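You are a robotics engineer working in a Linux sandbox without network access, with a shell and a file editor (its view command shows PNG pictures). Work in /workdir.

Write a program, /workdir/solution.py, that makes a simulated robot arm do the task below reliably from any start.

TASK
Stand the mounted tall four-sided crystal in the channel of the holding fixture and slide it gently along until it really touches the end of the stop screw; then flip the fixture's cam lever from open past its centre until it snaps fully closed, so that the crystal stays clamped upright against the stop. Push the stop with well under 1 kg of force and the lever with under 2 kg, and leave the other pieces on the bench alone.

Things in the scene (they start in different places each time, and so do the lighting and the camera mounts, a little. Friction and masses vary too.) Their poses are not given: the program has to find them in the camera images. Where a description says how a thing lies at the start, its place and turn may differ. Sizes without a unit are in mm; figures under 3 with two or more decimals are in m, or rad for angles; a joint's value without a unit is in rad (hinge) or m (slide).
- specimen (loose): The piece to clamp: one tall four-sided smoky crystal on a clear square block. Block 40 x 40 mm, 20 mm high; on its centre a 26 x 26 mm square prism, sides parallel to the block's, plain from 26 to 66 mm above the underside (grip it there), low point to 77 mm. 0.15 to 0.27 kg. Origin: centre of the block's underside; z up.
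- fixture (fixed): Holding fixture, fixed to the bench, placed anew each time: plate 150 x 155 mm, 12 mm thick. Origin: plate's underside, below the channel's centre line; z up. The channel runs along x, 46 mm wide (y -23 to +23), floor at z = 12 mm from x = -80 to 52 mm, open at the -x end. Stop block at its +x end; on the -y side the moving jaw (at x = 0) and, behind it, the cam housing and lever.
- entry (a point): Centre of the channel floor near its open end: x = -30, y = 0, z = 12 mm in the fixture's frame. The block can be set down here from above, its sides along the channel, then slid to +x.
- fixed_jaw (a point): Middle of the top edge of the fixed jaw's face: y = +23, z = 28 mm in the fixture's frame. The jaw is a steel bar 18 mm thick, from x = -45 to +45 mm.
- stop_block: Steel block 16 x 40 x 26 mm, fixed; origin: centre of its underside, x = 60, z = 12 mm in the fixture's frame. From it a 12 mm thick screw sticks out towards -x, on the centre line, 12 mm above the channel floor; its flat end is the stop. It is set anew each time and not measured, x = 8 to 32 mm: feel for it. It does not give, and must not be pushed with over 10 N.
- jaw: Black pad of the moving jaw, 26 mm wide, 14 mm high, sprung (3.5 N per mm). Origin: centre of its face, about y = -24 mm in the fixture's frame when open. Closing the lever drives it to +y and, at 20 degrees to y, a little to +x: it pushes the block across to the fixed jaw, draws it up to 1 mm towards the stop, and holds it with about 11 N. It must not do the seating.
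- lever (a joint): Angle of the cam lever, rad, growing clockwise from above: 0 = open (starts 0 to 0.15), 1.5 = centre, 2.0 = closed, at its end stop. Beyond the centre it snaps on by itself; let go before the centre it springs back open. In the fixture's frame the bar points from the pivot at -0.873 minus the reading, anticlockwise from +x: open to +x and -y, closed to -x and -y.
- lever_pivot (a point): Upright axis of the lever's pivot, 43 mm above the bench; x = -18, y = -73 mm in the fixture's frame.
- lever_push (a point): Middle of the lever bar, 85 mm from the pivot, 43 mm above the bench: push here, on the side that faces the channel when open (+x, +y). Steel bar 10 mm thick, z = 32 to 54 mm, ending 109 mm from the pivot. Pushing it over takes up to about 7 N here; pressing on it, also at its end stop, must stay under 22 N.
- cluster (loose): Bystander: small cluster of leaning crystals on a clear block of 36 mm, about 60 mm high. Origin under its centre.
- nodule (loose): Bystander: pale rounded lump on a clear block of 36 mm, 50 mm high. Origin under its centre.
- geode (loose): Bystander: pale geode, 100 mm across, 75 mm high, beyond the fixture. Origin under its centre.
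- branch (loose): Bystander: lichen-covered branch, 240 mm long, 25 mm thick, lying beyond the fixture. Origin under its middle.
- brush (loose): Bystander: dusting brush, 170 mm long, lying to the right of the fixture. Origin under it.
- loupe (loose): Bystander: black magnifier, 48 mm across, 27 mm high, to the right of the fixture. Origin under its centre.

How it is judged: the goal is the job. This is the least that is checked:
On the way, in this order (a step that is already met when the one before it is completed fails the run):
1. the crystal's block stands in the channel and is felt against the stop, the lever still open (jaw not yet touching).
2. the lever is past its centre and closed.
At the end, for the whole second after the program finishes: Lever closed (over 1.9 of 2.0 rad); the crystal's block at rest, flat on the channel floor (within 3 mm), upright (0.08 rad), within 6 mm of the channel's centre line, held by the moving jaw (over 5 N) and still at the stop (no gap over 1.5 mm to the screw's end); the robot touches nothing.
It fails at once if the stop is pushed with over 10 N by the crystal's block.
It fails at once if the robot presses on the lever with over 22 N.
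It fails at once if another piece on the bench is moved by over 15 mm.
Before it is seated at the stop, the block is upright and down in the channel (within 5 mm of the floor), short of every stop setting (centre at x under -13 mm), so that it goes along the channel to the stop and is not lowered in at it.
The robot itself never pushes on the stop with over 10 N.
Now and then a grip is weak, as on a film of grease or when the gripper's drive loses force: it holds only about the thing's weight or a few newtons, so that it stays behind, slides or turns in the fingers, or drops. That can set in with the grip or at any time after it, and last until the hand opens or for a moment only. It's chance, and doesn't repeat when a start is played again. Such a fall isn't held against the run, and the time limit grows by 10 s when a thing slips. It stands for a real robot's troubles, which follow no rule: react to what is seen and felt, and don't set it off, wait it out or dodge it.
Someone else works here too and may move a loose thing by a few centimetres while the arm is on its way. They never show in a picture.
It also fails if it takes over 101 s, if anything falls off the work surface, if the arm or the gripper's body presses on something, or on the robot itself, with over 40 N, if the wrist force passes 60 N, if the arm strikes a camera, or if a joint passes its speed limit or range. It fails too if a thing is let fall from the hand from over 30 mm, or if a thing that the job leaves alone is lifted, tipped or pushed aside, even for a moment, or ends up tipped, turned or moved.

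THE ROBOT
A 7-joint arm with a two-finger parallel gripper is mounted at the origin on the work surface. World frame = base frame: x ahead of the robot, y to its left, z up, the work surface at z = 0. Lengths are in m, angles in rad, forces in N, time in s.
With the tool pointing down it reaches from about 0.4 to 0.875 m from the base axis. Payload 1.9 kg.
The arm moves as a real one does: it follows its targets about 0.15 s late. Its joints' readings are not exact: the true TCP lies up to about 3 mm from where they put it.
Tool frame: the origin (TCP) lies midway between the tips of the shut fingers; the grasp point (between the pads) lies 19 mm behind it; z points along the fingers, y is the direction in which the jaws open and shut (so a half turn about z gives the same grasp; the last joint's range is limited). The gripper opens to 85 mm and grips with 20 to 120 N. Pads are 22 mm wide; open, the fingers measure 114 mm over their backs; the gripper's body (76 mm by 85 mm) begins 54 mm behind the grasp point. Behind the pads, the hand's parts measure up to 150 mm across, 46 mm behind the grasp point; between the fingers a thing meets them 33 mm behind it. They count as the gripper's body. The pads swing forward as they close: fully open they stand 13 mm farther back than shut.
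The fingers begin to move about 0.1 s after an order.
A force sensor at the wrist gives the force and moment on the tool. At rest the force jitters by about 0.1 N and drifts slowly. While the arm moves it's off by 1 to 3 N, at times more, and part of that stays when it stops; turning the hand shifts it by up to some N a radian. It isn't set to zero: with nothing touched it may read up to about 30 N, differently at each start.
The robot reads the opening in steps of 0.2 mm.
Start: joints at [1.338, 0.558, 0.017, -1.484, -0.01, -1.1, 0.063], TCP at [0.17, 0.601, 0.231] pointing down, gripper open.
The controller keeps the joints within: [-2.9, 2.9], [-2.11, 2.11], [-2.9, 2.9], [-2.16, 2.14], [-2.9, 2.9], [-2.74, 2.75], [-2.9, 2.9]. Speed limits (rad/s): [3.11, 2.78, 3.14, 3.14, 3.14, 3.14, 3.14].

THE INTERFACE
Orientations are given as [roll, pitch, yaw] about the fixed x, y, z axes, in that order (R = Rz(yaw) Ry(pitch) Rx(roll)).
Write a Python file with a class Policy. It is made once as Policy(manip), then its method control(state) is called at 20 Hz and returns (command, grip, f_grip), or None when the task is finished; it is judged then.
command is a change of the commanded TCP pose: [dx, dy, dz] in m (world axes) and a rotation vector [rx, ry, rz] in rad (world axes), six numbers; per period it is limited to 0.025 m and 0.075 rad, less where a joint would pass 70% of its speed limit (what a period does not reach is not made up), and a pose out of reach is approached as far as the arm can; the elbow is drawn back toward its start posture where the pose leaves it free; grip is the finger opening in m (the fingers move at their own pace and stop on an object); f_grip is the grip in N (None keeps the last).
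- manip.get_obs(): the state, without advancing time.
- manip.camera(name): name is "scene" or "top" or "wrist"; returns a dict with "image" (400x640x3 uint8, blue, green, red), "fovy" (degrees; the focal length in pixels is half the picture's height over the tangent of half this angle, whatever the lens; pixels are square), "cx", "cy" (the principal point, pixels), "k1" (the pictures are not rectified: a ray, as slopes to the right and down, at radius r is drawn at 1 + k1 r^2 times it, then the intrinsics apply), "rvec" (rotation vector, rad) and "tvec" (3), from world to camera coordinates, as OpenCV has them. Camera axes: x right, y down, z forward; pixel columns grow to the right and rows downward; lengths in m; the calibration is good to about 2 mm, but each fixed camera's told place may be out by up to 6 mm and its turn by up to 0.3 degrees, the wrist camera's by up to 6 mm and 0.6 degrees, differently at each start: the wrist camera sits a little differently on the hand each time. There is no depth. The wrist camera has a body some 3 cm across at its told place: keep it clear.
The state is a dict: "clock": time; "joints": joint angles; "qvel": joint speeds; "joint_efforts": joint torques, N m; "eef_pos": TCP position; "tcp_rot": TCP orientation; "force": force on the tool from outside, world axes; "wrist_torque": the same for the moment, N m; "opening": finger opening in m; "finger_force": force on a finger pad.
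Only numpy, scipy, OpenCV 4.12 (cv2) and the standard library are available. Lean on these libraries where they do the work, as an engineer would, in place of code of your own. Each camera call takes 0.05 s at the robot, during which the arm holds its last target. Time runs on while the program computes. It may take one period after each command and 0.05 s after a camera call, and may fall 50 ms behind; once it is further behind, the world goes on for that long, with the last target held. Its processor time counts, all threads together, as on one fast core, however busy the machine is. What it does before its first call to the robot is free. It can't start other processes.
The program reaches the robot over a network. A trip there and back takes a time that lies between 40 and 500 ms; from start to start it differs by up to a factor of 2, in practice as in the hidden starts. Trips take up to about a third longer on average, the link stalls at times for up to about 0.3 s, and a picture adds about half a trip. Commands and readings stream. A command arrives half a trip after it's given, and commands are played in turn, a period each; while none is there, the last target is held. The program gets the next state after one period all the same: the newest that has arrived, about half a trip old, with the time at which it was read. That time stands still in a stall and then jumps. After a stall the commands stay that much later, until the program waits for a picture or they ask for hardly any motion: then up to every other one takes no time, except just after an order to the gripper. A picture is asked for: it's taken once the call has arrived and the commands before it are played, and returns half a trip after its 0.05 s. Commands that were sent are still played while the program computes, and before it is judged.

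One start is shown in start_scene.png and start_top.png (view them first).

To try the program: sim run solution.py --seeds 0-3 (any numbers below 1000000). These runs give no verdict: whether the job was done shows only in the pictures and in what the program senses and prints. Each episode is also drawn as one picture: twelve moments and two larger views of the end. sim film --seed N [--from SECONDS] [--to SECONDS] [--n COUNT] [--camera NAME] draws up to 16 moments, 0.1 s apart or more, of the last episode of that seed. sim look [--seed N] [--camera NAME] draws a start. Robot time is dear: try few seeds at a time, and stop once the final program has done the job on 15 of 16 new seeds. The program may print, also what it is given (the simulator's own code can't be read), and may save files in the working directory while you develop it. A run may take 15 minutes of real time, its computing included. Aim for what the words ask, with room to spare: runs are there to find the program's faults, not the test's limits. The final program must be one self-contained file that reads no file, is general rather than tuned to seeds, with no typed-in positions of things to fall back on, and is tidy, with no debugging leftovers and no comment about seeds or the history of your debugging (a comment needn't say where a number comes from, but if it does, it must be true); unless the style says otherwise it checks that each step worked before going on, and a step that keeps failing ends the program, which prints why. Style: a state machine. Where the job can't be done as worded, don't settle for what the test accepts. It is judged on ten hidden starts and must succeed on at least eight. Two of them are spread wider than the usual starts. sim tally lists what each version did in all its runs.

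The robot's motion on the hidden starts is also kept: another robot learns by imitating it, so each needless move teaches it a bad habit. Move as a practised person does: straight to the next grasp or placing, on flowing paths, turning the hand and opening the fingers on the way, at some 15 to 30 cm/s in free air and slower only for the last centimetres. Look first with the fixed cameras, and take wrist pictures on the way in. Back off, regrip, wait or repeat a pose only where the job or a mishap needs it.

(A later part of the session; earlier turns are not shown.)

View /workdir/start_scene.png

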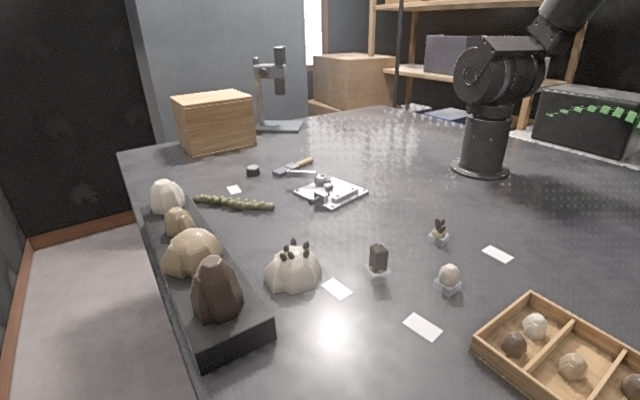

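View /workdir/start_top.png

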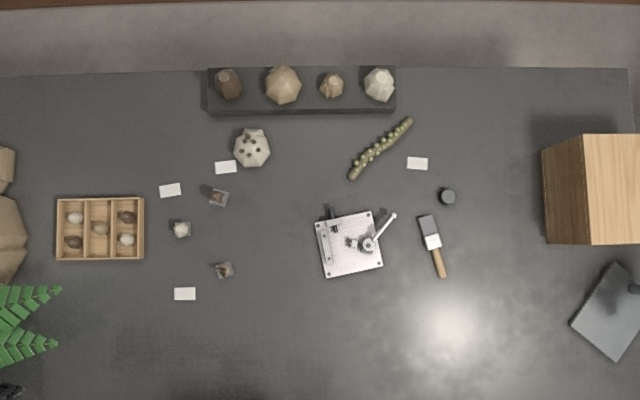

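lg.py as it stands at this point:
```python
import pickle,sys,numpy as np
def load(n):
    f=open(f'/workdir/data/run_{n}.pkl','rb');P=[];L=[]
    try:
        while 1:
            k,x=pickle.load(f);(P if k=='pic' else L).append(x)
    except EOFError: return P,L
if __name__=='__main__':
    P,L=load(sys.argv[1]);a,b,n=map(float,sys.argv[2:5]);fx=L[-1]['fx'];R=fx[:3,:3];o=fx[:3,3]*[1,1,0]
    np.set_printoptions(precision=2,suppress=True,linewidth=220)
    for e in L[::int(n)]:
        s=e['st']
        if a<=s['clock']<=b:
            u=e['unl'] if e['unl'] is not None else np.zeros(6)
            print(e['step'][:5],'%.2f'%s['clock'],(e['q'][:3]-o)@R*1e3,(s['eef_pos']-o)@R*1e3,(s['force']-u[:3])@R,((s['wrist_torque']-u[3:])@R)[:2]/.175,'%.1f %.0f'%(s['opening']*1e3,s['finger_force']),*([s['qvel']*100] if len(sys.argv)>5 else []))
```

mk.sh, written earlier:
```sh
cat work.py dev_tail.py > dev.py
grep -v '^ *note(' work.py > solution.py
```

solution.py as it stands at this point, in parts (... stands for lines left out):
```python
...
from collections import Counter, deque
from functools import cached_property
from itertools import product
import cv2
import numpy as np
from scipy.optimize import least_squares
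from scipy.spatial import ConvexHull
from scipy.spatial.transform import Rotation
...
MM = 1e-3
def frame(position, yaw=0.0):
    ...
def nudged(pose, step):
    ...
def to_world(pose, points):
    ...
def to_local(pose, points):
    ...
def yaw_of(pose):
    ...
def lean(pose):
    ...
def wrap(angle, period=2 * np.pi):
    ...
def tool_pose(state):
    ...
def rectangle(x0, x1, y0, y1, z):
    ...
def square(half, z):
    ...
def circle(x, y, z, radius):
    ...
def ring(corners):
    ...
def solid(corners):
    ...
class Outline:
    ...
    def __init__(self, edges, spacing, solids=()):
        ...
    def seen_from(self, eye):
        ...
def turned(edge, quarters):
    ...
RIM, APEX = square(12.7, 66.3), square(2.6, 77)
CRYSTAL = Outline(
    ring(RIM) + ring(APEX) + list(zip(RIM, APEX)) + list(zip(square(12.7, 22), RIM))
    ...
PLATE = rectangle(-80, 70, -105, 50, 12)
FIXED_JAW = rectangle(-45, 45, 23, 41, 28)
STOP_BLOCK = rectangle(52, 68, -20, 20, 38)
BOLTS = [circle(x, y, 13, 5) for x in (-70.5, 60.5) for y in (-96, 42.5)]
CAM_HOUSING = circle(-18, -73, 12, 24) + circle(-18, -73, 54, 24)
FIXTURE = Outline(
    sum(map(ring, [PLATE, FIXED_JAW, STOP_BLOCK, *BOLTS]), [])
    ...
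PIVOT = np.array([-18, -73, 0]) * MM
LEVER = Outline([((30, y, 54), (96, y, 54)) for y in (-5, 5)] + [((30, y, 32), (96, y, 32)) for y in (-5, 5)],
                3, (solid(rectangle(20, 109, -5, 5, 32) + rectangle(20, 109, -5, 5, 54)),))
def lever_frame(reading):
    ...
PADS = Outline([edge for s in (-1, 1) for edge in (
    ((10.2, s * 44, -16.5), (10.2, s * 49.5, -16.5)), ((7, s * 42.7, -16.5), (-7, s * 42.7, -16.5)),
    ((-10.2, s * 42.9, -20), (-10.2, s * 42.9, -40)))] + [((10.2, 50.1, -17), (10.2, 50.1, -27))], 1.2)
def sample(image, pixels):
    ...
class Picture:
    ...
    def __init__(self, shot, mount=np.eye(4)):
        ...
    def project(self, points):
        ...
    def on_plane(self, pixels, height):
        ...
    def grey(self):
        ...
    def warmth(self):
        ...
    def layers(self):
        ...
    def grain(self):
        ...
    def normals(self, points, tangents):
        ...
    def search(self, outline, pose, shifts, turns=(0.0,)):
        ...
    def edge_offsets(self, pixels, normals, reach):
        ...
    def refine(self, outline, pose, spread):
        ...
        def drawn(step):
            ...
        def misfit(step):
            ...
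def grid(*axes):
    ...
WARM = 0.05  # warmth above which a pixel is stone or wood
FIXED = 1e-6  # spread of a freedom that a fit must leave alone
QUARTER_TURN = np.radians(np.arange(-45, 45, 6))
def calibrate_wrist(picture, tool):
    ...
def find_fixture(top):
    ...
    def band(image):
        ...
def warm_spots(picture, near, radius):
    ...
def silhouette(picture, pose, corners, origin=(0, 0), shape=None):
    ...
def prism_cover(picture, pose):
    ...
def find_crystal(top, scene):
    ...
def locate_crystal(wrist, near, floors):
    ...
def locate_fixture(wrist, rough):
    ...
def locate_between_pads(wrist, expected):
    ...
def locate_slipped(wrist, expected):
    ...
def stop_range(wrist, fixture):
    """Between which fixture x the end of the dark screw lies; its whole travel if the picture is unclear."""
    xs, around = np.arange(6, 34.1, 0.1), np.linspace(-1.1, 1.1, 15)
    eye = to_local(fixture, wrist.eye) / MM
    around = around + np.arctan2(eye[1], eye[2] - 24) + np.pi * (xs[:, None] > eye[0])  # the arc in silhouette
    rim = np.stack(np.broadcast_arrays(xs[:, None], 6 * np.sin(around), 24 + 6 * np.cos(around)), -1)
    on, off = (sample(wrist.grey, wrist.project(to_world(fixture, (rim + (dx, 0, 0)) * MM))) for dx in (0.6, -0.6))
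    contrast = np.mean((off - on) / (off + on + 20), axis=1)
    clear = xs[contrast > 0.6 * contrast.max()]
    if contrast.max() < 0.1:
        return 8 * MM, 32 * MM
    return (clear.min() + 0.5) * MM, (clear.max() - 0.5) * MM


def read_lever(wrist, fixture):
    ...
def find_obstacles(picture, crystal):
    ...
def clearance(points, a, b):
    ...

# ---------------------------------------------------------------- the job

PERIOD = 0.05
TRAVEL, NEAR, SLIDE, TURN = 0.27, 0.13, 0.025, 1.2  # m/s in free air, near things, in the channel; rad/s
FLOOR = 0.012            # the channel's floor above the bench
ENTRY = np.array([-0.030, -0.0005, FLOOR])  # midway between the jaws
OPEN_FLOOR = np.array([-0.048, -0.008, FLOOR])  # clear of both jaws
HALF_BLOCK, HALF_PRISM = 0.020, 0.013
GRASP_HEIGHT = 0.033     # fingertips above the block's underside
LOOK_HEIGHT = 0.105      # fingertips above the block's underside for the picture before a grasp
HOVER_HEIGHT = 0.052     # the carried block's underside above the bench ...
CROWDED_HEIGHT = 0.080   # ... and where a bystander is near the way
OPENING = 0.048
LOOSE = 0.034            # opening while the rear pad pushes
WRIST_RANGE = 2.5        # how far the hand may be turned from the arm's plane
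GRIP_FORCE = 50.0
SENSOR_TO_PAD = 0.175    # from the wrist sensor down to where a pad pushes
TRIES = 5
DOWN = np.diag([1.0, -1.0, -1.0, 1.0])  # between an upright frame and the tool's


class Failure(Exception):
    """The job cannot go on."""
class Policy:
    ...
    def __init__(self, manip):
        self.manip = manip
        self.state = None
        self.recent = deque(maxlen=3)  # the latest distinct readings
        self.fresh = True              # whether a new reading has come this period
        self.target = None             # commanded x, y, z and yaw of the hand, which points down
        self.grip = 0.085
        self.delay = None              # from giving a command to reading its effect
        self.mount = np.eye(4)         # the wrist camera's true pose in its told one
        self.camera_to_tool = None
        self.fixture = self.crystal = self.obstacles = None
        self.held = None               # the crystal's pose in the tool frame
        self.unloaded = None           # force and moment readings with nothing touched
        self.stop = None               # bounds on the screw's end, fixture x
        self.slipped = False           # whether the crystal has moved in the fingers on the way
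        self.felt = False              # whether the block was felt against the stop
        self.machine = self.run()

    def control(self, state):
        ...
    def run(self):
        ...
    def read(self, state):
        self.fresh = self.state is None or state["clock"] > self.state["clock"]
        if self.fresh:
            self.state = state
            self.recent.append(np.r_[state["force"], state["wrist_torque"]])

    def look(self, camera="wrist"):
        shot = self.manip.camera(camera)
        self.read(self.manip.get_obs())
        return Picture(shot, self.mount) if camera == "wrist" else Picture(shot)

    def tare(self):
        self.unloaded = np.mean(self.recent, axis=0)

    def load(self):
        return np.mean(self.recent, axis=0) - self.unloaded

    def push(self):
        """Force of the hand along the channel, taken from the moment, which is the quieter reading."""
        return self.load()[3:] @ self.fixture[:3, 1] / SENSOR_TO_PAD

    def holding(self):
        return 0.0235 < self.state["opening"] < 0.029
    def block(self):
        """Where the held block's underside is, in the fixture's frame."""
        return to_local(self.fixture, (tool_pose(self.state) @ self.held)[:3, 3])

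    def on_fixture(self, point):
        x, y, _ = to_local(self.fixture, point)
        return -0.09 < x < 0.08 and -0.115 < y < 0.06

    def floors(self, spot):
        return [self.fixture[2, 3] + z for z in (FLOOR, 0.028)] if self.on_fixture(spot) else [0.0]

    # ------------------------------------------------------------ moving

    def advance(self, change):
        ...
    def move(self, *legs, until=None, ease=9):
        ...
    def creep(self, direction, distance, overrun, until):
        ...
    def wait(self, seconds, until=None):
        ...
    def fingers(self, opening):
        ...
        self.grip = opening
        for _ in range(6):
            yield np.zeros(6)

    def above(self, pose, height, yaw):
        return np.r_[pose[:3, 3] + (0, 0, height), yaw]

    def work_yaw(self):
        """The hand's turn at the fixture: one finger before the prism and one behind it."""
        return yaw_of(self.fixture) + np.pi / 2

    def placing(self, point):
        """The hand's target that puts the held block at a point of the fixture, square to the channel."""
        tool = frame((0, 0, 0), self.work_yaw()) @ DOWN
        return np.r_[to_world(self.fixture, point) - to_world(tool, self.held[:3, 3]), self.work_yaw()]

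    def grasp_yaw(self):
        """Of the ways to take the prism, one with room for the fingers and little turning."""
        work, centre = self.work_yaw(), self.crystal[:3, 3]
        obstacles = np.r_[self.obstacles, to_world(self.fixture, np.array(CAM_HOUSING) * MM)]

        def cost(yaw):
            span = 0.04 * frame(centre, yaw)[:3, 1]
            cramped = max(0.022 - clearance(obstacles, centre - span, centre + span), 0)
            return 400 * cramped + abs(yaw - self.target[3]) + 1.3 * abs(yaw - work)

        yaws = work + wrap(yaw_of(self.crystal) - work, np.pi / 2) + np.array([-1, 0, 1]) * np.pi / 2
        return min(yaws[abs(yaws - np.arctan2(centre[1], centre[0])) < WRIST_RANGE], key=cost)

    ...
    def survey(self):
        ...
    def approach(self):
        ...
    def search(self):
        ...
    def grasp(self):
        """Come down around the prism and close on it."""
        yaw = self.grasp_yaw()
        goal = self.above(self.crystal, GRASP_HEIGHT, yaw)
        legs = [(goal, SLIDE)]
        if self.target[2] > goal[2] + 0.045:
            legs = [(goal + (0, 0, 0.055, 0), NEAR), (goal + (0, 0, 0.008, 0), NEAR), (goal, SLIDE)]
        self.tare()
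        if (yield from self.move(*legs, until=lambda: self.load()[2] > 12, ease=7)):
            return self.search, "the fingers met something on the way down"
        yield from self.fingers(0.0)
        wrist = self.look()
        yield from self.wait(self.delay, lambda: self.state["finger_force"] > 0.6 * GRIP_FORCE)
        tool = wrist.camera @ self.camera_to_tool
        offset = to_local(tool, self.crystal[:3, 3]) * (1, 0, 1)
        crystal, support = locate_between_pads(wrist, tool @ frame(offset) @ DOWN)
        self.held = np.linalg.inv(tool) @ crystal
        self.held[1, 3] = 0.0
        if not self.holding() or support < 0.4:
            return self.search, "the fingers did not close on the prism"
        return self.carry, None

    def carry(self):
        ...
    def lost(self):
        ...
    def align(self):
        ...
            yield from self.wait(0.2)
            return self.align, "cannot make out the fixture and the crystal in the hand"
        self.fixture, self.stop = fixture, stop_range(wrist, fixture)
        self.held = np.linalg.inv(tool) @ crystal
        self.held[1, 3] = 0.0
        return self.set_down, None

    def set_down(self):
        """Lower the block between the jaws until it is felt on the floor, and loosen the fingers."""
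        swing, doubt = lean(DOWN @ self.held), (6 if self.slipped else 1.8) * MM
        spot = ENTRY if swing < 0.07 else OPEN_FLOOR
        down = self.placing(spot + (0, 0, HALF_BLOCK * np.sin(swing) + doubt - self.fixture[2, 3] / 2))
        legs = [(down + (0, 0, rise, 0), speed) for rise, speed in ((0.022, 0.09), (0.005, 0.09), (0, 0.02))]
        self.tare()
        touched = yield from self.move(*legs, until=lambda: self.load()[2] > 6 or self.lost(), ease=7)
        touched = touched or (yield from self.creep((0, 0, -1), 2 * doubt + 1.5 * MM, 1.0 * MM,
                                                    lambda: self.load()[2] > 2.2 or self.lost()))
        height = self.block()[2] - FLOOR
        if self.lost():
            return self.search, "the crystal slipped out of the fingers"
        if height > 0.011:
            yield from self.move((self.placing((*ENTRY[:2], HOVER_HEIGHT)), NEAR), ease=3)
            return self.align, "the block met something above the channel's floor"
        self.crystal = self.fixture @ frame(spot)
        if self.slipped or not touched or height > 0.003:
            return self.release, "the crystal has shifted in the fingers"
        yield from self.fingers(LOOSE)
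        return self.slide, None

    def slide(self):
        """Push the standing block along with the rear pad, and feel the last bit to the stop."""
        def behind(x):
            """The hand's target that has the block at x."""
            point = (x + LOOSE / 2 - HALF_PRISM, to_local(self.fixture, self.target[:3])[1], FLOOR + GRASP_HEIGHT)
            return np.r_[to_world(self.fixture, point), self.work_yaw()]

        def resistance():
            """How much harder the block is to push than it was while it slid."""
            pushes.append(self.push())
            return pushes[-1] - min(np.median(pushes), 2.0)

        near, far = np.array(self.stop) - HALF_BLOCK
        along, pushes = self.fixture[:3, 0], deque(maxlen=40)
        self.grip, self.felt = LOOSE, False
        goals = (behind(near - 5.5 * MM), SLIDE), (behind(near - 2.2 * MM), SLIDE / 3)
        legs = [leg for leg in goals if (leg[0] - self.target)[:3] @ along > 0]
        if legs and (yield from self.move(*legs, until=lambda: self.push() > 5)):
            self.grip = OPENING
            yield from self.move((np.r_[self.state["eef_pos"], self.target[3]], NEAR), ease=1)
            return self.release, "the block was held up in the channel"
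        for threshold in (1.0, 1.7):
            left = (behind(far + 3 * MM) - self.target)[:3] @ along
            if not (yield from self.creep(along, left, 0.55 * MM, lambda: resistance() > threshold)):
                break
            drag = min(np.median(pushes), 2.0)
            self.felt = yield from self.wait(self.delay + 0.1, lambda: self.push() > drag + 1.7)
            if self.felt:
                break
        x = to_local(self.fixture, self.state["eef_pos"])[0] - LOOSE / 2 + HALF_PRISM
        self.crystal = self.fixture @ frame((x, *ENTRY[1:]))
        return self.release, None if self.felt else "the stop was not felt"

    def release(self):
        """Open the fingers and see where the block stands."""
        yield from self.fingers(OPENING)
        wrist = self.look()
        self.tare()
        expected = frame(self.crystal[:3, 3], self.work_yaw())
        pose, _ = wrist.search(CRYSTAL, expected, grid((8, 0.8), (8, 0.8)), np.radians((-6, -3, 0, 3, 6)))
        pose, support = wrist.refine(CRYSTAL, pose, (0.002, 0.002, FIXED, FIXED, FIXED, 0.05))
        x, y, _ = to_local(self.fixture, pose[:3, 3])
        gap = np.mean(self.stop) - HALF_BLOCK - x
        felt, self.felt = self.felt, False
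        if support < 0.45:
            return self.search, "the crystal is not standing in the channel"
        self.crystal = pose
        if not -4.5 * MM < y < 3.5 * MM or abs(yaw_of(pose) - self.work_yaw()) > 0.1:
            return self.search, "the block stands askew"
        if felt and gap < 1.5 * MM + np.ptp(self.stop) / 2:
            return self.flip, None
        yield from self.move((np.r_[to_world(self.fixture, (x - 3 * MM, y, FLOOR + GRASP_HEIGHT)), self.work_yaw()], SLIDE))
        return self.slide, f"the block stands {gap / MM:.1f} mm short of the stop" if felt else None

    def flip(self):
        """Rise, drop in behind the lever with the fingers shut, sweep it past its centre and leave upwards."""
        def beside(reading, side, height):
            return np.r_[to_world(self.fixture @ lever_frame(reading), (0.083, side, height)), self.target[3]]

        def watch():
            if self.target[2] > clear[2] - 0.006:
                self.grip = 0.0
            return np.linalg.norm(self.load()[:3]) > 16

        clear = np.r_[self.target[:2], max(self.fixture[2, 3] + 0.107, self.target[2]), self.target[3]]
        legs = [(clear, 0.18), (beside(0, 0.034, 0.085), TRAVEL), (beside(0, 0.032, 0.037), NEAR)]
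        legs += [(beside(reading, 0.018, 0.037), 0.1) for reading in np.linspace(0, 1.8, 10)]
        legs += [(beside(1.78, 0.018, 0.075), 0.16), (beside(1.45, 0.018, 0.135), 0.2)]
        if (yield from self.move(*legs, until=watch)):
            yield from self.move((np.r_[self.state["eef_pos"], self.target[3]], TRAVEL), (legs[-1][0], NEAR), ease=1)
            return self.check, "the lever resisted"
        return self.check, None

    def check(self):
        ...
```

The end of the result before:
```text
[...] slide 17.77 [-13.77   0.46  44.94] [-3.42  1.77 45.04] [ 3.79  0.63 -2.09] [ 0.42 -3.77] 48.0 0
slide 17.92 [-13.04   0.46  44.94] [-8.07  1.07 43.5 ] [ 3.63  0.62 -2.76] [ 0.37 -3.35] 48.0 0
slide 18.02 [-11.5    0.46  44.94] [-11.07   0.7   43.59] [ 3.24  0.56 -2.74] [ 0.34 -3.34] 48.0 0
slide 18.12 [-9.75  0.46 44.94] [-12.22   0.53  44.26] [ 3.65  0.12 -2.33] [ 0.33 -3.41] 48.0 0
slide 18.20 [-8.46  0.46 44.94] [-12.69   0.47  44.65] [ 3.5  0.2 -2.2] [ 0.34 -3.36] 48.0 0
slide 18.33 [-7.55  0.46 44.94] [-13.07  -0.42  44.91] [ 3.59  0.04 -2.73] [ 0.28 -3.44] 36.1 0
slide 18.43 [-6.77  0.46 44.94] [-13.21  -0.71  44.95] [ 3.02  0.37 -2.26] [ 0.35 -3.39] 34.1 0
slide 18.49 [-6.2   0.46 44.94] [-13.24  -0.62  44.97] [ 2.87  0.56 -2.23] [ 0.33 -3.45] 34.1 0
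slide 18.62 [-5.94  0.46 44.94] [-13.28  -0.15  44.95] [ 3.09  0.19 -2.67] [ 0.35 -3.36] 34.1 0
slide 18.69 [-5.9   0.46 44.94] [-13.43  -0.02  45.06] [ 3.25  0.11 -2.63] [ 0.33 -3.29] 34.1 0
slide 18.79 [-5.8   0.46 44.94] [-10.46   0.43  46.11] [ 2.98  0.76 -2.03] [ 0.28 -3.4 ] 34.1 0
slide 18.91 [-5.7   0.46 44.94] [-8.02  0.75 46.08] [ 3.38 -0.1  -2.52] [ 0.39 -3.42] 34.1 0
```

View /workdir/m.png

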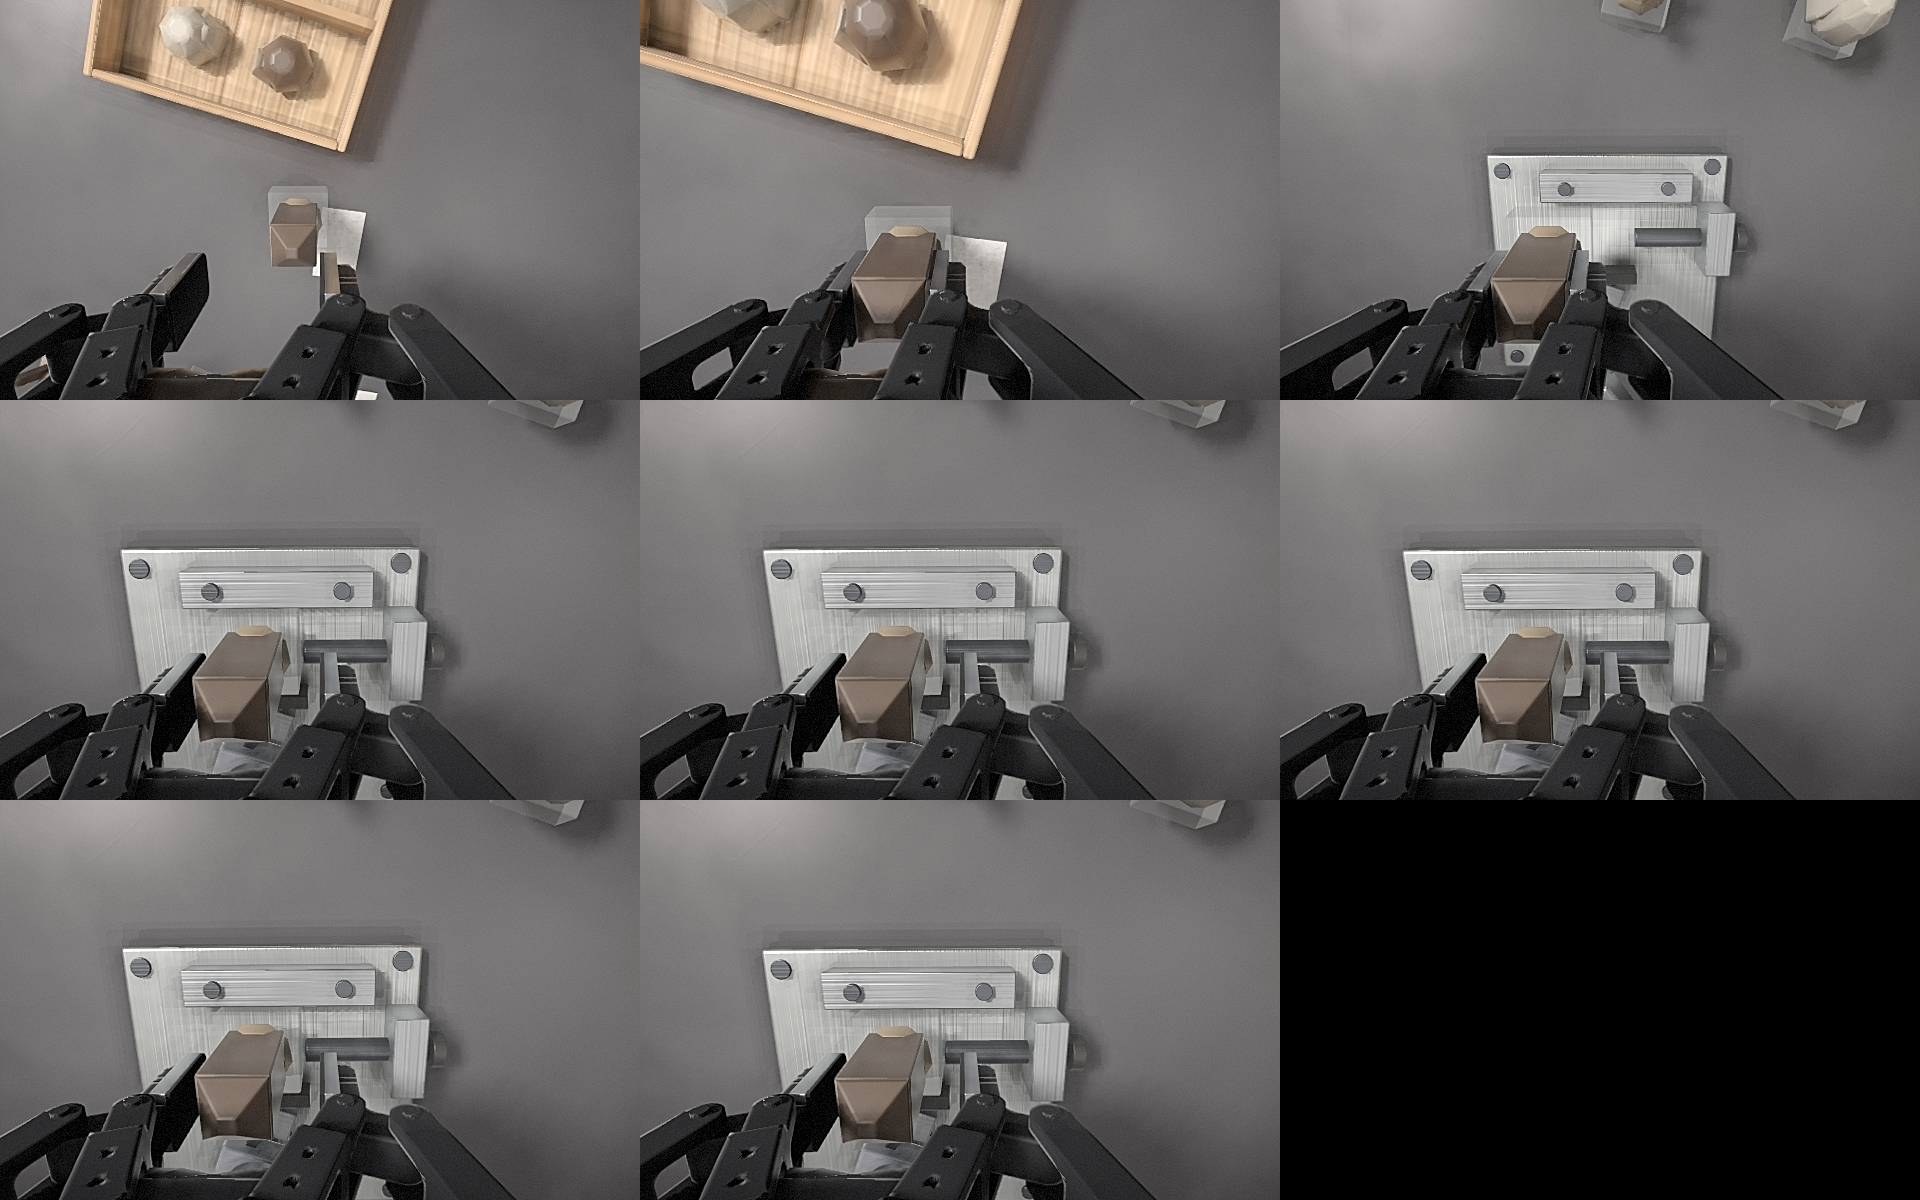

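```bash
cd /workdir; python3 - <<'E'
s=open('work.py').read()
def rep(a,b,new):
    global s
    i=s.index(a);j=s.index(b,i);s=s[:i]+new+s[j:]
def sub(a,b):
    global s
    assert a in s,a
    s=s.replace(a,b)
rep('    def work_yaw','    def placing','')
s=s.replace("self.work_yaw()","yaw_of(self.fixture)")
rep("OPENING = 0.048","GRIP_FORCE = 50.0","SKIM = 0.0014            # the sliding block's clearance over the floor\nOPENING = 0.048\nWRIST_RANGE = 2.5        # how far the hand may be turned from the arm's plane\n")
sub("GRIP_FORCE = 50.0","GRIP_FORCE = 30.0")
sub("HALF_BLOCK, HALF_PRISM = 0.020, 0.013","HALF_BLOCK = 0.020")
sub("SENSOR_TO_PAD = 0.175    # from the wrist sensor down to where a pad pushes","SENSOR_TO_STOP = 0.20    # from the wrist sensor down to where the block meets the screw")
sub("SENSOR_TO_PAD","SENSOR_TO_STOP");sub("Force of the hand along","Force of the block along")
rep("OPEN_FLOOR =","HALF_BLOCK =","")
sub("        self.recent = deque(maxlen=3)  # the latest distinct readings\n","        self.readings = deque(maxlen=15)  # the latest distinct forces and moments\n")
sub("self.recent.append(","self.readings.append(")
sub('''        self.read(self.manip.get_obs())
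''','''        self.readings.clear()
        self.state = None
        self.read(self.manip.get_obs())
''')
rep("    def tare","    def push",'''    def tare(self):
        self.unloaded = np.median(self.readings, axis=0)

    def load(self):
        return np.mean(list(self.readings)[-2:], axis=0) - self.unloaded

''')
sub("        self.felt = False              #","        self.entered = False           # whether the block has been set down at the entry\n        self.skim = SKIM\n        self.felt = False              #")
sub('''        return self.carry, None
''','''        return (self.slide if self.entered and self.in_channel(self.crystal) else self.carry), None
''')
sub('''    def floors(''','''    def in_channel(self, pose):
        x, y, z = to_local(self.fixture, pose[:3, 3])
        askew = wrap(yaw_of(pose) - yaw_of(self.fixture), np.pi / 2)
        return -0.06 < x < 0.016 and abs(y) < 0.006 and abs(z - FLOOR) < 0.004 and abs(askew) < 0.2

    def floors(''')
sub('''        return min(yaws[abs''','''        if self.in_channel(self.crystal):
            return yaws[1]
        return min(yaws[abs''')
rep('    def set_down','    def flip','''    def set_down(self):
        """Lower the block between the jaws until it is felt on the floor."""
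        def landed():
            self.tare()
            return self.load()[2] > 2.2 or self.lost()

        swing, doubt = lean(DOWN @ self.held), (6 if self.slipped else 1.5) * MM
        down = self.placing(ENTRY + (0, 0, HALF_BLOCK * np.sin(swing) + doubt - self.fixture[2, 3] / 2))
        legs = [(down + (0, 0, rise, 0), speed) for rise, speed in ((0.022, 0.09), (0.004, 0.09), (0, 0.02))]
        self.tare()
        self.felt = False
        touched = yield from self.move(*legs, until=lambda: self.load()[2] > 6 or self.lost(), ease=7)
        touched = touched or (yield from self.creep((0, 0, -1), 2 * doubt + 2 * MM, 1.0 * MM, landed))
        height = self.block()[2] - FLOOR
        note("floor", touched, self.block() * 1e3, self.load())
        if self.lost():
            return self.search, "the crystal slipped out of the fingers"
        if height > 0.011:
            yield from self.move((self.placing((*ENTRY[:2], HOVER_HEIGHT)), NEAR), ease=3)
            return self.align, "the block met something above the channel's floor"
        self.entered = True
        if self.slipped or not touched or height > 0.003:
            return self.release, "the crystal has shifted in the fingers"
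        # The touch gives the block's depth in the hand, which the camera sees least well.
        sight = (self.held @ (0, 0, 0.04, 1) - np.linalg.inv(self.camera_to_tool)[:, 3])[:3]
        self.held[:3, 3] += sight * height / sight[2]
        return self.slide, None

    def slide(self):
        """Ease the block off the floor, run it along the channel and feel the last bit to the stop."""
        def level(x, rise):
            goal = self.placing((x, ENTRY[1], FLOOR))
            goal[2] = floor + rise
            return goal

        def rubbing():
            return self.load()[2] > 3 + max(self.push(), 0)

        def touching():
            nonlocal drag
            drag = min(drag, self.push())
            return self.push() > drag + threshold or rubbing() or self.lost()

        near, far = np.array(self.stop) - HALF_BLOCK
        along, floor, x = self.fixture[:3, 0], self.state["eef_pos"][2], self.block()[0]
        self.felt, drag = False, 1.0
        # The joints stick for some millimetres when they reverse, and a block dragged under load would jam.
        for rise in np.array([5, 7]) * MM:
            yield from self.move((np.r_[self.target[:2], floor + rise, self.target[3]], NEAR), ease=1)
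            if (yield from self.wait(self.delay + 0.4, lambda: self.load()[2] < 2.5)):
                break
        else:
            return self.release, "the block does not come free of the floor"
        start = min(x, near - 0.016)
        legs = [(level(start, rise), SLIDE)] if start < x else []
        legs += [(level(near - 6 * MM, self.skim + 0.4 * MM), min(SLIDE, (near - start) / 1.2)),
                 (level(near - 2.2 * MM, self.skim), SLIDE / 3)]
        held_up = yield from self.move(*legs, until=lambda: self.push() > 4 or self.load()[2] > 8 or self.lost())
        for threshold in () if held_up else (1.0, 1.8):
            left = (level(far + 3 * MM, self.skim) - self.target)[:3] @ along
            if not (yield from self.creep(along, left, 0.5 * MM, touching)) or rubbing():
                break
            self.felt = yield from self.wait(self.delay + 0.1, lambda: self.push() > drag + 1.8)
            if self.felt:
                break
        note("stop felt", self.felt, self.block() * 1e3, near * 1e3, self.push(), drag, self.load())
        if self.felt and not rubbing():
            return self.release, None
        self.felt = False
        self.skim = min(self.skim + 0.5 * MM * rubbing(), 2 * SKIM)
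        return self.release, "the block was held up in the channel" if held_up or rubbing() else "the stop was not felt"

    def release(self):
        """Let go, and see whether the block stands at the stop."""
        expected = self.fixture @ frame((*self.block()[:2], FLOOR))
        yield from self.fingers(OPENING)
        wrist = self.look()
        pose, _ = wrist.search(CRYSTAL, expected, grid((9.6, 0.8), (4.8, 0.8)), np.radians((-6, -3, 0, 3, 6)))
        pose, support = wrist.refine(CRYSTAL, pose, (0.002, 0.002, FIXED, FIXED, FIXED, 0.05))
        gap = np.mean(self.stop) - HALF_BLOCK - to_local(self.fixture, pose[:3, 3])[0]
        note("released", to_local(self.fixture, pose[:3, 3]) * 1e3, np.degrees(yaw_of(pose) - yaw_of(self.fixture)), support, gap * 1e3)
        self.crystal = pose
        if support < 0.4 or not self.in_channel(pose):
            return self.search, "the crystal is not standing in the channel"
        if self.felt and gap < 1.5 * MM + np.ptp(self.stop) / 2:
            return self.flip, None
        return self.grasp, f"the block stands {gap / MM:.1f} mm short of the stop" if self.felt else None

''')
sub("        if (yield from self.move(*legs, until=watch))","        self.tare()\n        if (yield from self.move(*legs, until=watch))")
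sub('''    eye = to_local(fixture, wrist.eye) / MM
    around = around + np.arctan2(eye[1], eye[2] - 24) + np.pi * (xs[:, None] > eye[0])  # the arc in silhouette
''','')
sub("return (clear.min() + 0.5) * MM, (clear.max() - 0.5) * MM","return (clear.min() + 0.2) * MM, (clear.max() - 0.5) * MM")
open('work.py','w').write(s)
E
sed -i 's#/\.175#/.2#g' dev_tail.py lg.py; sh mk.sh; sim run dev.py --seeds 1;  python3 lg.py 472_52 11.5 19 2; sim run dev.py --seeds 3-4
```

```text
seed 1: ran (32.52 s, 0.53 s of it while the program computed)
  peaks (forces smoothed over 0.04 s; joint_speed as a share of its limit): {'wrist_N': 20.15, 'joint_speed': 0.23}
  printed:
      . STATE survey 0.0
      . delay 0.561
      . STATE approach 1.458
      . file 472_52
      . sighted [0.624 0.358 0.   ] 0.869 0.816
      . moved [ 4.856 -1.505  0.   ] -1.111
      . STATE grasp 4.675
      . grip 0.026 30.051 [-0.122 -0.    33.168] [-0.673  0.    33.168] 0.628
      . STATE carry 6.825
      . carry [0.624 0.358 0.113 1.866] 0.03
      . STATE align 9.542
      . fixture [ 0.477  0.046 -0.001] [ 0.472  0.053 -0.   ] 0.67
      . held [ 1.505 -0.264  0.   ] 0.693
      . slipped [ 1.803 -0.27   0.011] 0.456 0.714
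      . stop 11.3 0.321 10.8 11.9 0.127
      . STATE set_down 10.142
      . floor True [-29.787  -0.323  15.39 ] [ 0.13   0.37   4.112  0.115  0.044 -0.01 ]
    13.6 s: the crystal has shifted in the fingers
      . STATE release 13.575
      . released [-31.341  -0.384  12.   ] 0.084 0.638 22.541
      . STATE grasp 14.458
      . grip 0.026 32.171 [-0.404  0.    33.031] [-0.798  0.    33.031] 0.492
      . STATE slide 15.775
      . stop felt True [-5.681 -0.282 13.335] -9.0 1.794 -0.033 [-1.721 -1.41   1.321 -0.272  0.34  -0.014]
      . STATE release 25.067
      . released [-10.344  -0.405  12.   ] -0.185 0.668 1.544
      . STATE flip 25.983
      . STATE check 30.158
      . lever 2.03 0.559
      . final -8.188 5.264 -0.812 0.845
    Done: the crystal is clamped against the stop.
      . PEAK push 1.5 floor 12.2 lever 12.8
seed 1 drawn, picture: /workdir/pics/film_26_1.png
1 run
set_d 11.57 [-31.13  -0.5   50.23] [-31.3   -0.43  52.  ] [-0.06 -0.29 -0.77] [-0.   -0.01] 25.5 37
set_d 11.67 [-31.13  -0.5   50.05] [-30.97  -0.3   51.41] [-0.15 -0.58 -0.68] [ 0.01 -0.  ] 25.5 37
set_d 11.77 [-31.13  -0.5   49.87] [-30.88  -0.2   51.14] [ 0.11 -0.02  0.  ] [0.06 0.04] 25.5 37
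set_d 11.86 [-31.13  -0.5   49.69] [-30.84  -0.2   50.93] [-0.15 -0.08  0.16] [ 0.02 -0.02] 25.5 37
set_d 11.94 [-31.13  -0.5   49.51] [-30.85  -0.18  50.75] [-0.02 -0.22  0.09] [-0.02 -0.01] 25.5 37
set_d 12.06 [-31.13  -0.5   49.33] [-30.92  -0.23  50.45] [-0.   -0.    0.28] [-0.02  0.01] 25.5 37
set_d 12.17 [-31.13  -0.5   49.16] [-30.95  -0.24  50.23] [-0.05 -0.03 -0.01] [-0.01  0.  ] 25.5 37
set_d 12.27 [-31.13  -0.5   48.98] [-30.95  -0.28  50.04] [ 0.05  0.04 -0.14] [-0.   -0.03] 25.5 37
set_d 12.36 [-31.13  -0.5   48.8 ] [-30.97  -0.27  49.86] [0.08 0.12 0.12] [ 0.01 -0.02] 25.5 37
set_d 12.43 [-31.13  -0.5   48.62] [-30.98  -0.28  49.74] [-0.13 -0.1   0.27] [ 0.01 -0.03] 25.5 37
set_d 12.49 [-31.13  -0.5   48.44] [-30.96  -0.31  49.62] [-0.13  0.09  0.35] [-0.05 -0.02] 25.5 37
set_d 12.65 [-31.13  -0.5   48.26] [-30.96  -0.32  49.31] [-0.07  0.36  0.51] [ 0.03 -0.  ] 25.5 37
set_d 12.77 [-31.13  -0.5   48.09] [-30.98  -0.29  49.04] [-0.39  0.01  0.32] [ 0.01 -0.01] 25.5 37
set_d 12.87 [-31.13  -0.5   47.91] [-30.99  -0.28  48.84] [-0.08  0.13 -0.13] [-0.04 -0.02] 25.5 37
set_d 12.96 [-31.13  -0.5   47.73] [-30.96  -0.3   48.71] [0.06 0.09 0.04] [ 0.04 -0.01] 25.5 37
set_d 13.06 [-31.13  -0.5   47.55] [-30.97  -0.31  48.52] [-0.18 -0.07 -0.1 ] [-0. -0.] 25.5 37
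set_d 13.17 [-31.13  -0.5   47.37] [-30.97  -0.29  48.33] [-0.06  0.25  0.04] [-0.   -0.03] 25.5 37
set_d 13.25 [-31.13  -0.5   47.19] [-31.01  -0.28  48.17] [ 0.13  0.01 -0.08] [-0.01 -0.01] 25.5 37
set_d 13.34 [-31.13  -0.5   47.01] [-30.95  -0.31  48.09] [0.2  0.15 0.  ] [0.03 0.04] 25.5 37
set_d 13.40 [-31.13  -0.5   46.84] [-30.95  -0.31  47.97] [ 0.06 -0.21 -0.02] [ 0.01 -0.02] 25.5 37
set_d 13.53 [-31.13  -0.5   46.66] [-30.95  -0.3   47.71] [0.26 0.18 2.57] [0.29 0.11] 25.5 38
relea 13.64 [-31.13  -0.5   46.66] [-30.91  -0.33  47.67] [-0.06  0.53  7.08] [0.96 0.73] 25.5 38
relea 13.71 [-31.13  -0.5   46.66] [-30.86  -0.32  47.65] [-0.27  0.61  9.54] [1.08 1.07] 25.5 39
relea 13.81 [-31.13  -0.5   46.66] [-30.85  -0.33  47.64] [-0.46  0.93 12.68] [1.5  1.53] 25.5 39
grasp 14.51 [-31.14  -0.49  46.49] [-30.64  -0.28  46.67] [0.15 0.16 0.22] [-0.03  0.03] 48.0 0
grasp 14.62 [-31.21  -0.46  45.68] [-30.65  -0.3   46.67] [ 0.04 -0.06  0.1 ] [-0.    0.06] 48.0 0
grasp 14.72 [-31.3   -0.41  44.62] [-30.64  -0.28  46.67] [-0.07 -0.14  0.27] [0.   0.03] 48.0 0
grasp 14.82 [-31.34  -0.39  44.17] [-31.45  -0.38  46.48] [-0.14 -0.33  0.05] [-0.05  0.1 ] 48.0 0
grasp 14.93 [-31.34  -0.38  44.14] [-31.81  -0.43  46.4 ] [-0.12  0.28  0.25] [0.02 0.03] 48.0 0
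grasp 15.00 [-31.34  -0.38  44.14] [-31.8   -0.43  46.4 ] [0.07 0.05 0.09] [0.01 0.05] 48.0 0
grasp 15.13 [-31.34  -0.38  44.14] [-31.63  -0.46  46.09] [ 0.03 -0.28  0.54] [-0.05 -0.  ] 48.0 0
slide 15.20 [-31.34  -0.38  49.08] [-31.31  -0.28  45.4 ] [ 0.1  -0.58 -0.29] [-0.03 -0.05] 48.0 0
slide 15.88 [-31.24  -0.38  49.06] [-31.07  -0.28  44.08] [-0.13 -0.26 -0.48] [-0.03 -0.01] 25.5 32
slide 15.98 [-30.69  -0.39  48.96] [-31.04  -0.27  44.07] [-0.07 -0.15 -0.55] [0.03 0.02] 25.5 32
slide 16.07 [-29.44  -0.4   48.73] [-31.07  -0.27  44.08] [-0.   -0.15 -0.63] [-0.01  0.01] 25.5 32
slide 16.15 [-27.73  -0.41  48.41] [-31.05  -0.27  44.09] [ 0.15 -0.12 -0.57] [0.01 0.01] 25.5 32
slide 16.24 [-25.93  -0.42  48.07] [-31.07  -0.25  44.09] [ 0.54 -0.43 -1.09] [-0.47 -0.67] 25.5 32
slide 16.30 [-24.12  -0.43  47.73] [-32.09   0.18  44.43] [-0.32  0.45 -2.07] [-0.06  0.16] 25.5 32
slide 16.44 [-22.32  -0.44  47.4 ] [-32.83   0.81  46.  ] [-0.03  0.21 -1.84] [0.11 0.04] 25.5 32
slide 16.50 [-20.52  -0.46  47.06] [-33.09   0.19  46.48] [-0.11 -0.28 -1.99] [-0.02 -0.01] 25.5 32
slide 16.66 [-18.71  -0.47  46.72] [-33.21  -0.43  47.17] [-0.93 -0.34 -1.91] [-0.08  0.31] 25.5 32
slide 16.77 [-16.92  -0.48  46.39] [-28.12   0.13  48.64] [ 0.37 -0.39 -2.1 ] [-0.05  0.01] 25.5 32
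slide 16.88 [-15.27  -0.49  46.09] [-24.7    0.5   49.46] [-0.05  0.06 -2.07] [-0.02  0.03] 25.5 32
slide 16.98 [-13.99  -0.5   45.88] [-22.58   0.58  48.95] [-0.3  -0.34 -1.66] [0.02 0.03] 25.5 32
slide 17.08 [-13.07  -0.5   45.76] [-20.78   0.52  47.93] [-0.18 -0.37 -2.15] [-0.01  0.07] 25.5 32
slide 17.18 [-12.3   -0.5   45.68] [-19.22   0.47  47.37] [ 0.27  0.37 -2.13] [-0.01  0.04] 25.5 32
slide 17.29 [-11.55  -0.5   45.6 ] [-17.08  -0.22  47.09] [ 0.12 -0.46 -2.05] [0.02 0.04] 25.5 32
slide 17.35 [-10.91  -0.5   45.54] [-16.04  -1.1   47.03] [ 0.11 -0.33 -2.82] [0.06 0.06] 25.5 32
slide 17.43 [-10.53  -0.5   45.5 ] [-14.77  -1.49  46.72] [-0.13 -0.29 -1.87] [-0.09  0.  ] 25.5 32
slide 17.56 [-10.41  -0.5   45.48] [-13.38  -0.82  46.12] [-0.09  0.14 -2.12] [0.06 0.03] 25.5 32
slide 17.66 [-10.36  -0.5   45.48] [-12.48  -0.68  45.93] [-0.36 -0.06 -2.14] [-0.02  0.08] 25.5 32
slide 17.73 [-10.27  -0.5   45.48] [-11.9   -0.62  45.83] [ 0.13  0.26 -1.91] [-0.04  0.09] 25.5 32
slide 17.82 [-10.18  -0.5   45.48] [-11.29  -0.54  45.73] [ 0.05  0.29 -1.87] [0.04 0.01] 25.5 32
slide 17.98 [-10.09  -0.5   45.48] [-10.59  -0.44  45.6 ] [-0.13  0.02 -1.71] [0.02 0.02] 25.5 32
slide 18.07 [-10.    -0.5   45.48] [-10.48  -0.4   45.44] [-0.09  0.22 -1.7 ] [0.   0.07] 25.5 32
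slide 18.16 [-9.91 -0.5  45.48] [-10.46  -0.35  45.25] [-0.09 -0.3  -1.81] [-0.02  0.01] 25.5 32
slide 18.25 [-9.82 -0.5  45.48] [-10.44  -0.3   45.1 ] [ 0.15 -0.39 -1.57] [0.02 0.02] 25.5 32
slide 18.38 [-9.73 -0.5  45.48] [-10.39  -0.27  44.9 ] [-0.   -0.38 -1.4 ] [ 0. -0.] 25.5 32
slide 18.48 [-9.64 -0.5  45.48] [-10.38  -0.24  44.72] [-0.23 -0.33 -1.5 ] [-0.01 -0.03] 25.5 32
slide 18.54 [-9.55 -0.5  45.48] [-10.37  -0.23  44.62] [-0.2  -0.16 -1.55] [-0.03  0.04] 25.5 32
slide 18.68 [-9.47 -0.5  45.48] [-10.31  -0.21  44.39] [-0.04 -0.42 -1.95] [ 0.01 -0.02] 25.5 32
slide 18.74 [-9.38 -0.5  45.48] [-10.25  -0.16  44.36] [-0.2  -0.27 -1.84] [-0.07  0.01] 25.5 32
slide 18.87 [-9.29 -0.5  45.48] [-9.09 -0.19 45.06] [-0.16 -0.54 -1.4 ] [-0.2   0.32] 25.5 32
slide 18.96 [-9.2  -0.5  45.48] [-8.56 -0.14 45.56] [-0.29 -0.74 -1.62] [-0.2   0.59] 25.5 32
seed 3: ran (24.64 s, 0.56 s of it while the program computed)
  peaks (forces smoothed over 0.04 s; joint_speed as a share of its limit): {'wrist_N': 40.77, 'joint_speed': 0.18}; upsets: ['specimen was moved 25 mm at 3.4 s']
  printed:
      . STATE survey 0.0
      . delay 0.547
      . STATE approach 1.417
      . file 522_-8
      . sighted [0.516 0.311 0.   ] 0.843 0.827
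      . moved [-14.318  30.854   0.   ] 2.578
      . STATE grasp 4.583
      . grip 0.026 38.667 [ 0.129 -0.    32.068] [ 0.136  0.    32.068] 0.678
      . STATE carry 6.858
      . carry [ 0.516  0.311  0.112 -0.269] 0.004
      . STATE align 9.175
      . fixture [ 0.521 -0.003 -0.001] [ 0.522 -0.008 -0.   ] 0.665
      . held [-0.049  0.324  0.   ] 0.638
      . stop 23.1 0.723 22.9 23.7 0.047
      . STATE set_down 9.817
      . floor True [-29.885  -0.12   13.243] [-0.24   0.048  4.925  0.049  0.072  0.005]
      . STATE slide 11.992
      . stop felt True [ 2.358 -0.264 13.429] 3.1 1.918 -0.05 [-1.643  0.23  -0.736  0.041  0.382  0.006]
      . STATE release 17.292
      . released [ 1.969 -0.601 12.   ] -0.041 0.673 1.181
      . STATE flip 18.142
      . STATE check 22.408
      . lever 2.02 0.472
      . final 3.73 5.359 -0.63 0.803
    Done: the crystal is clamped against the stop.
      . PEAK push 3.7 floor 20.2 lever 14.8
seed 4: ran (25.72 s, 0.5 s of it while the program computed)
  peaks (forces smoothed over 0.04 s; joint_speed as a share of its limit): {'wrist_N': 45.8, 'joint_speed': 0.17}
  printed:
      . STATE survey 0.0
      . delay 0.433
      . STATE approach 0.983
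      . file 461_-58
      . sighted [0.51  0.244 0.   ] 0.839 0.837
      . moved [0.905 3.848 0.   ] -3.904
      . STATE grasp 3.967
      . grip 0.026 39.939 [ 0.138  0.    32.443] [-0.527  0.    32.443] 0.573
      . STATE carry 5.967
      . carry [0.51  0.244 0.084 0.089] 0.068
      . STATE align 7.908
      . fixture [ 0.466 -0.057 -0.001] [ 0.462 -0.058 -0.   ] 0.604
      . held [-0.286  0.402  0.   ] 0.462
      . stop 17.8 0.275 17.3 18.4 0.085
      . STATE set_down 8.292
      . floor True [-29.842  -0.301  12.587] [-0.355  0.471  2.853  0.061  0.033 -0.002]
      . STATE slide 10.3
      . stop felt False [-7.759 -0.639 14.051] -2.5 4.651 1.0 [-4.453 -3.719  9.177 -0.684  0.94   0.039]
    12.5 s: the block was held up in the channel
      . STATE release 12.542
      . released [-7.071  0.149 12.   ] -2.128 0.572 4.771
      . STATE grasp 13.25
      . grip 0.026 33.684 [-2.438  0.    33.402] [-2.432  0.    33.402] 0.568
      . STATE slide 14.408
      . stop felt True [-3.171 -0.274 13.947] -2.5 1.726 -0.126 [-1.81  -0.278 -1.296  0.006  0.345  0.001]
      . STATE release 18.817
      . released [-3.25   0.031 12.   ] -0.329 0.558 0.95
      . STATE flip 19.558
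      . STATE check 23.758
      . lever 1.92 0.399
      . final -1.317 4.722 -1.183 0.756
    Done: the crystal is clamped against the stop.
      . PEAK push 3.7 floor 21.4 lever 14.0
seed 3 drawn, picture: /workdir/pics/film_28_3.png
seed 4 drawn, picture: /workdir/pics/film_28_4.png
2 run
```

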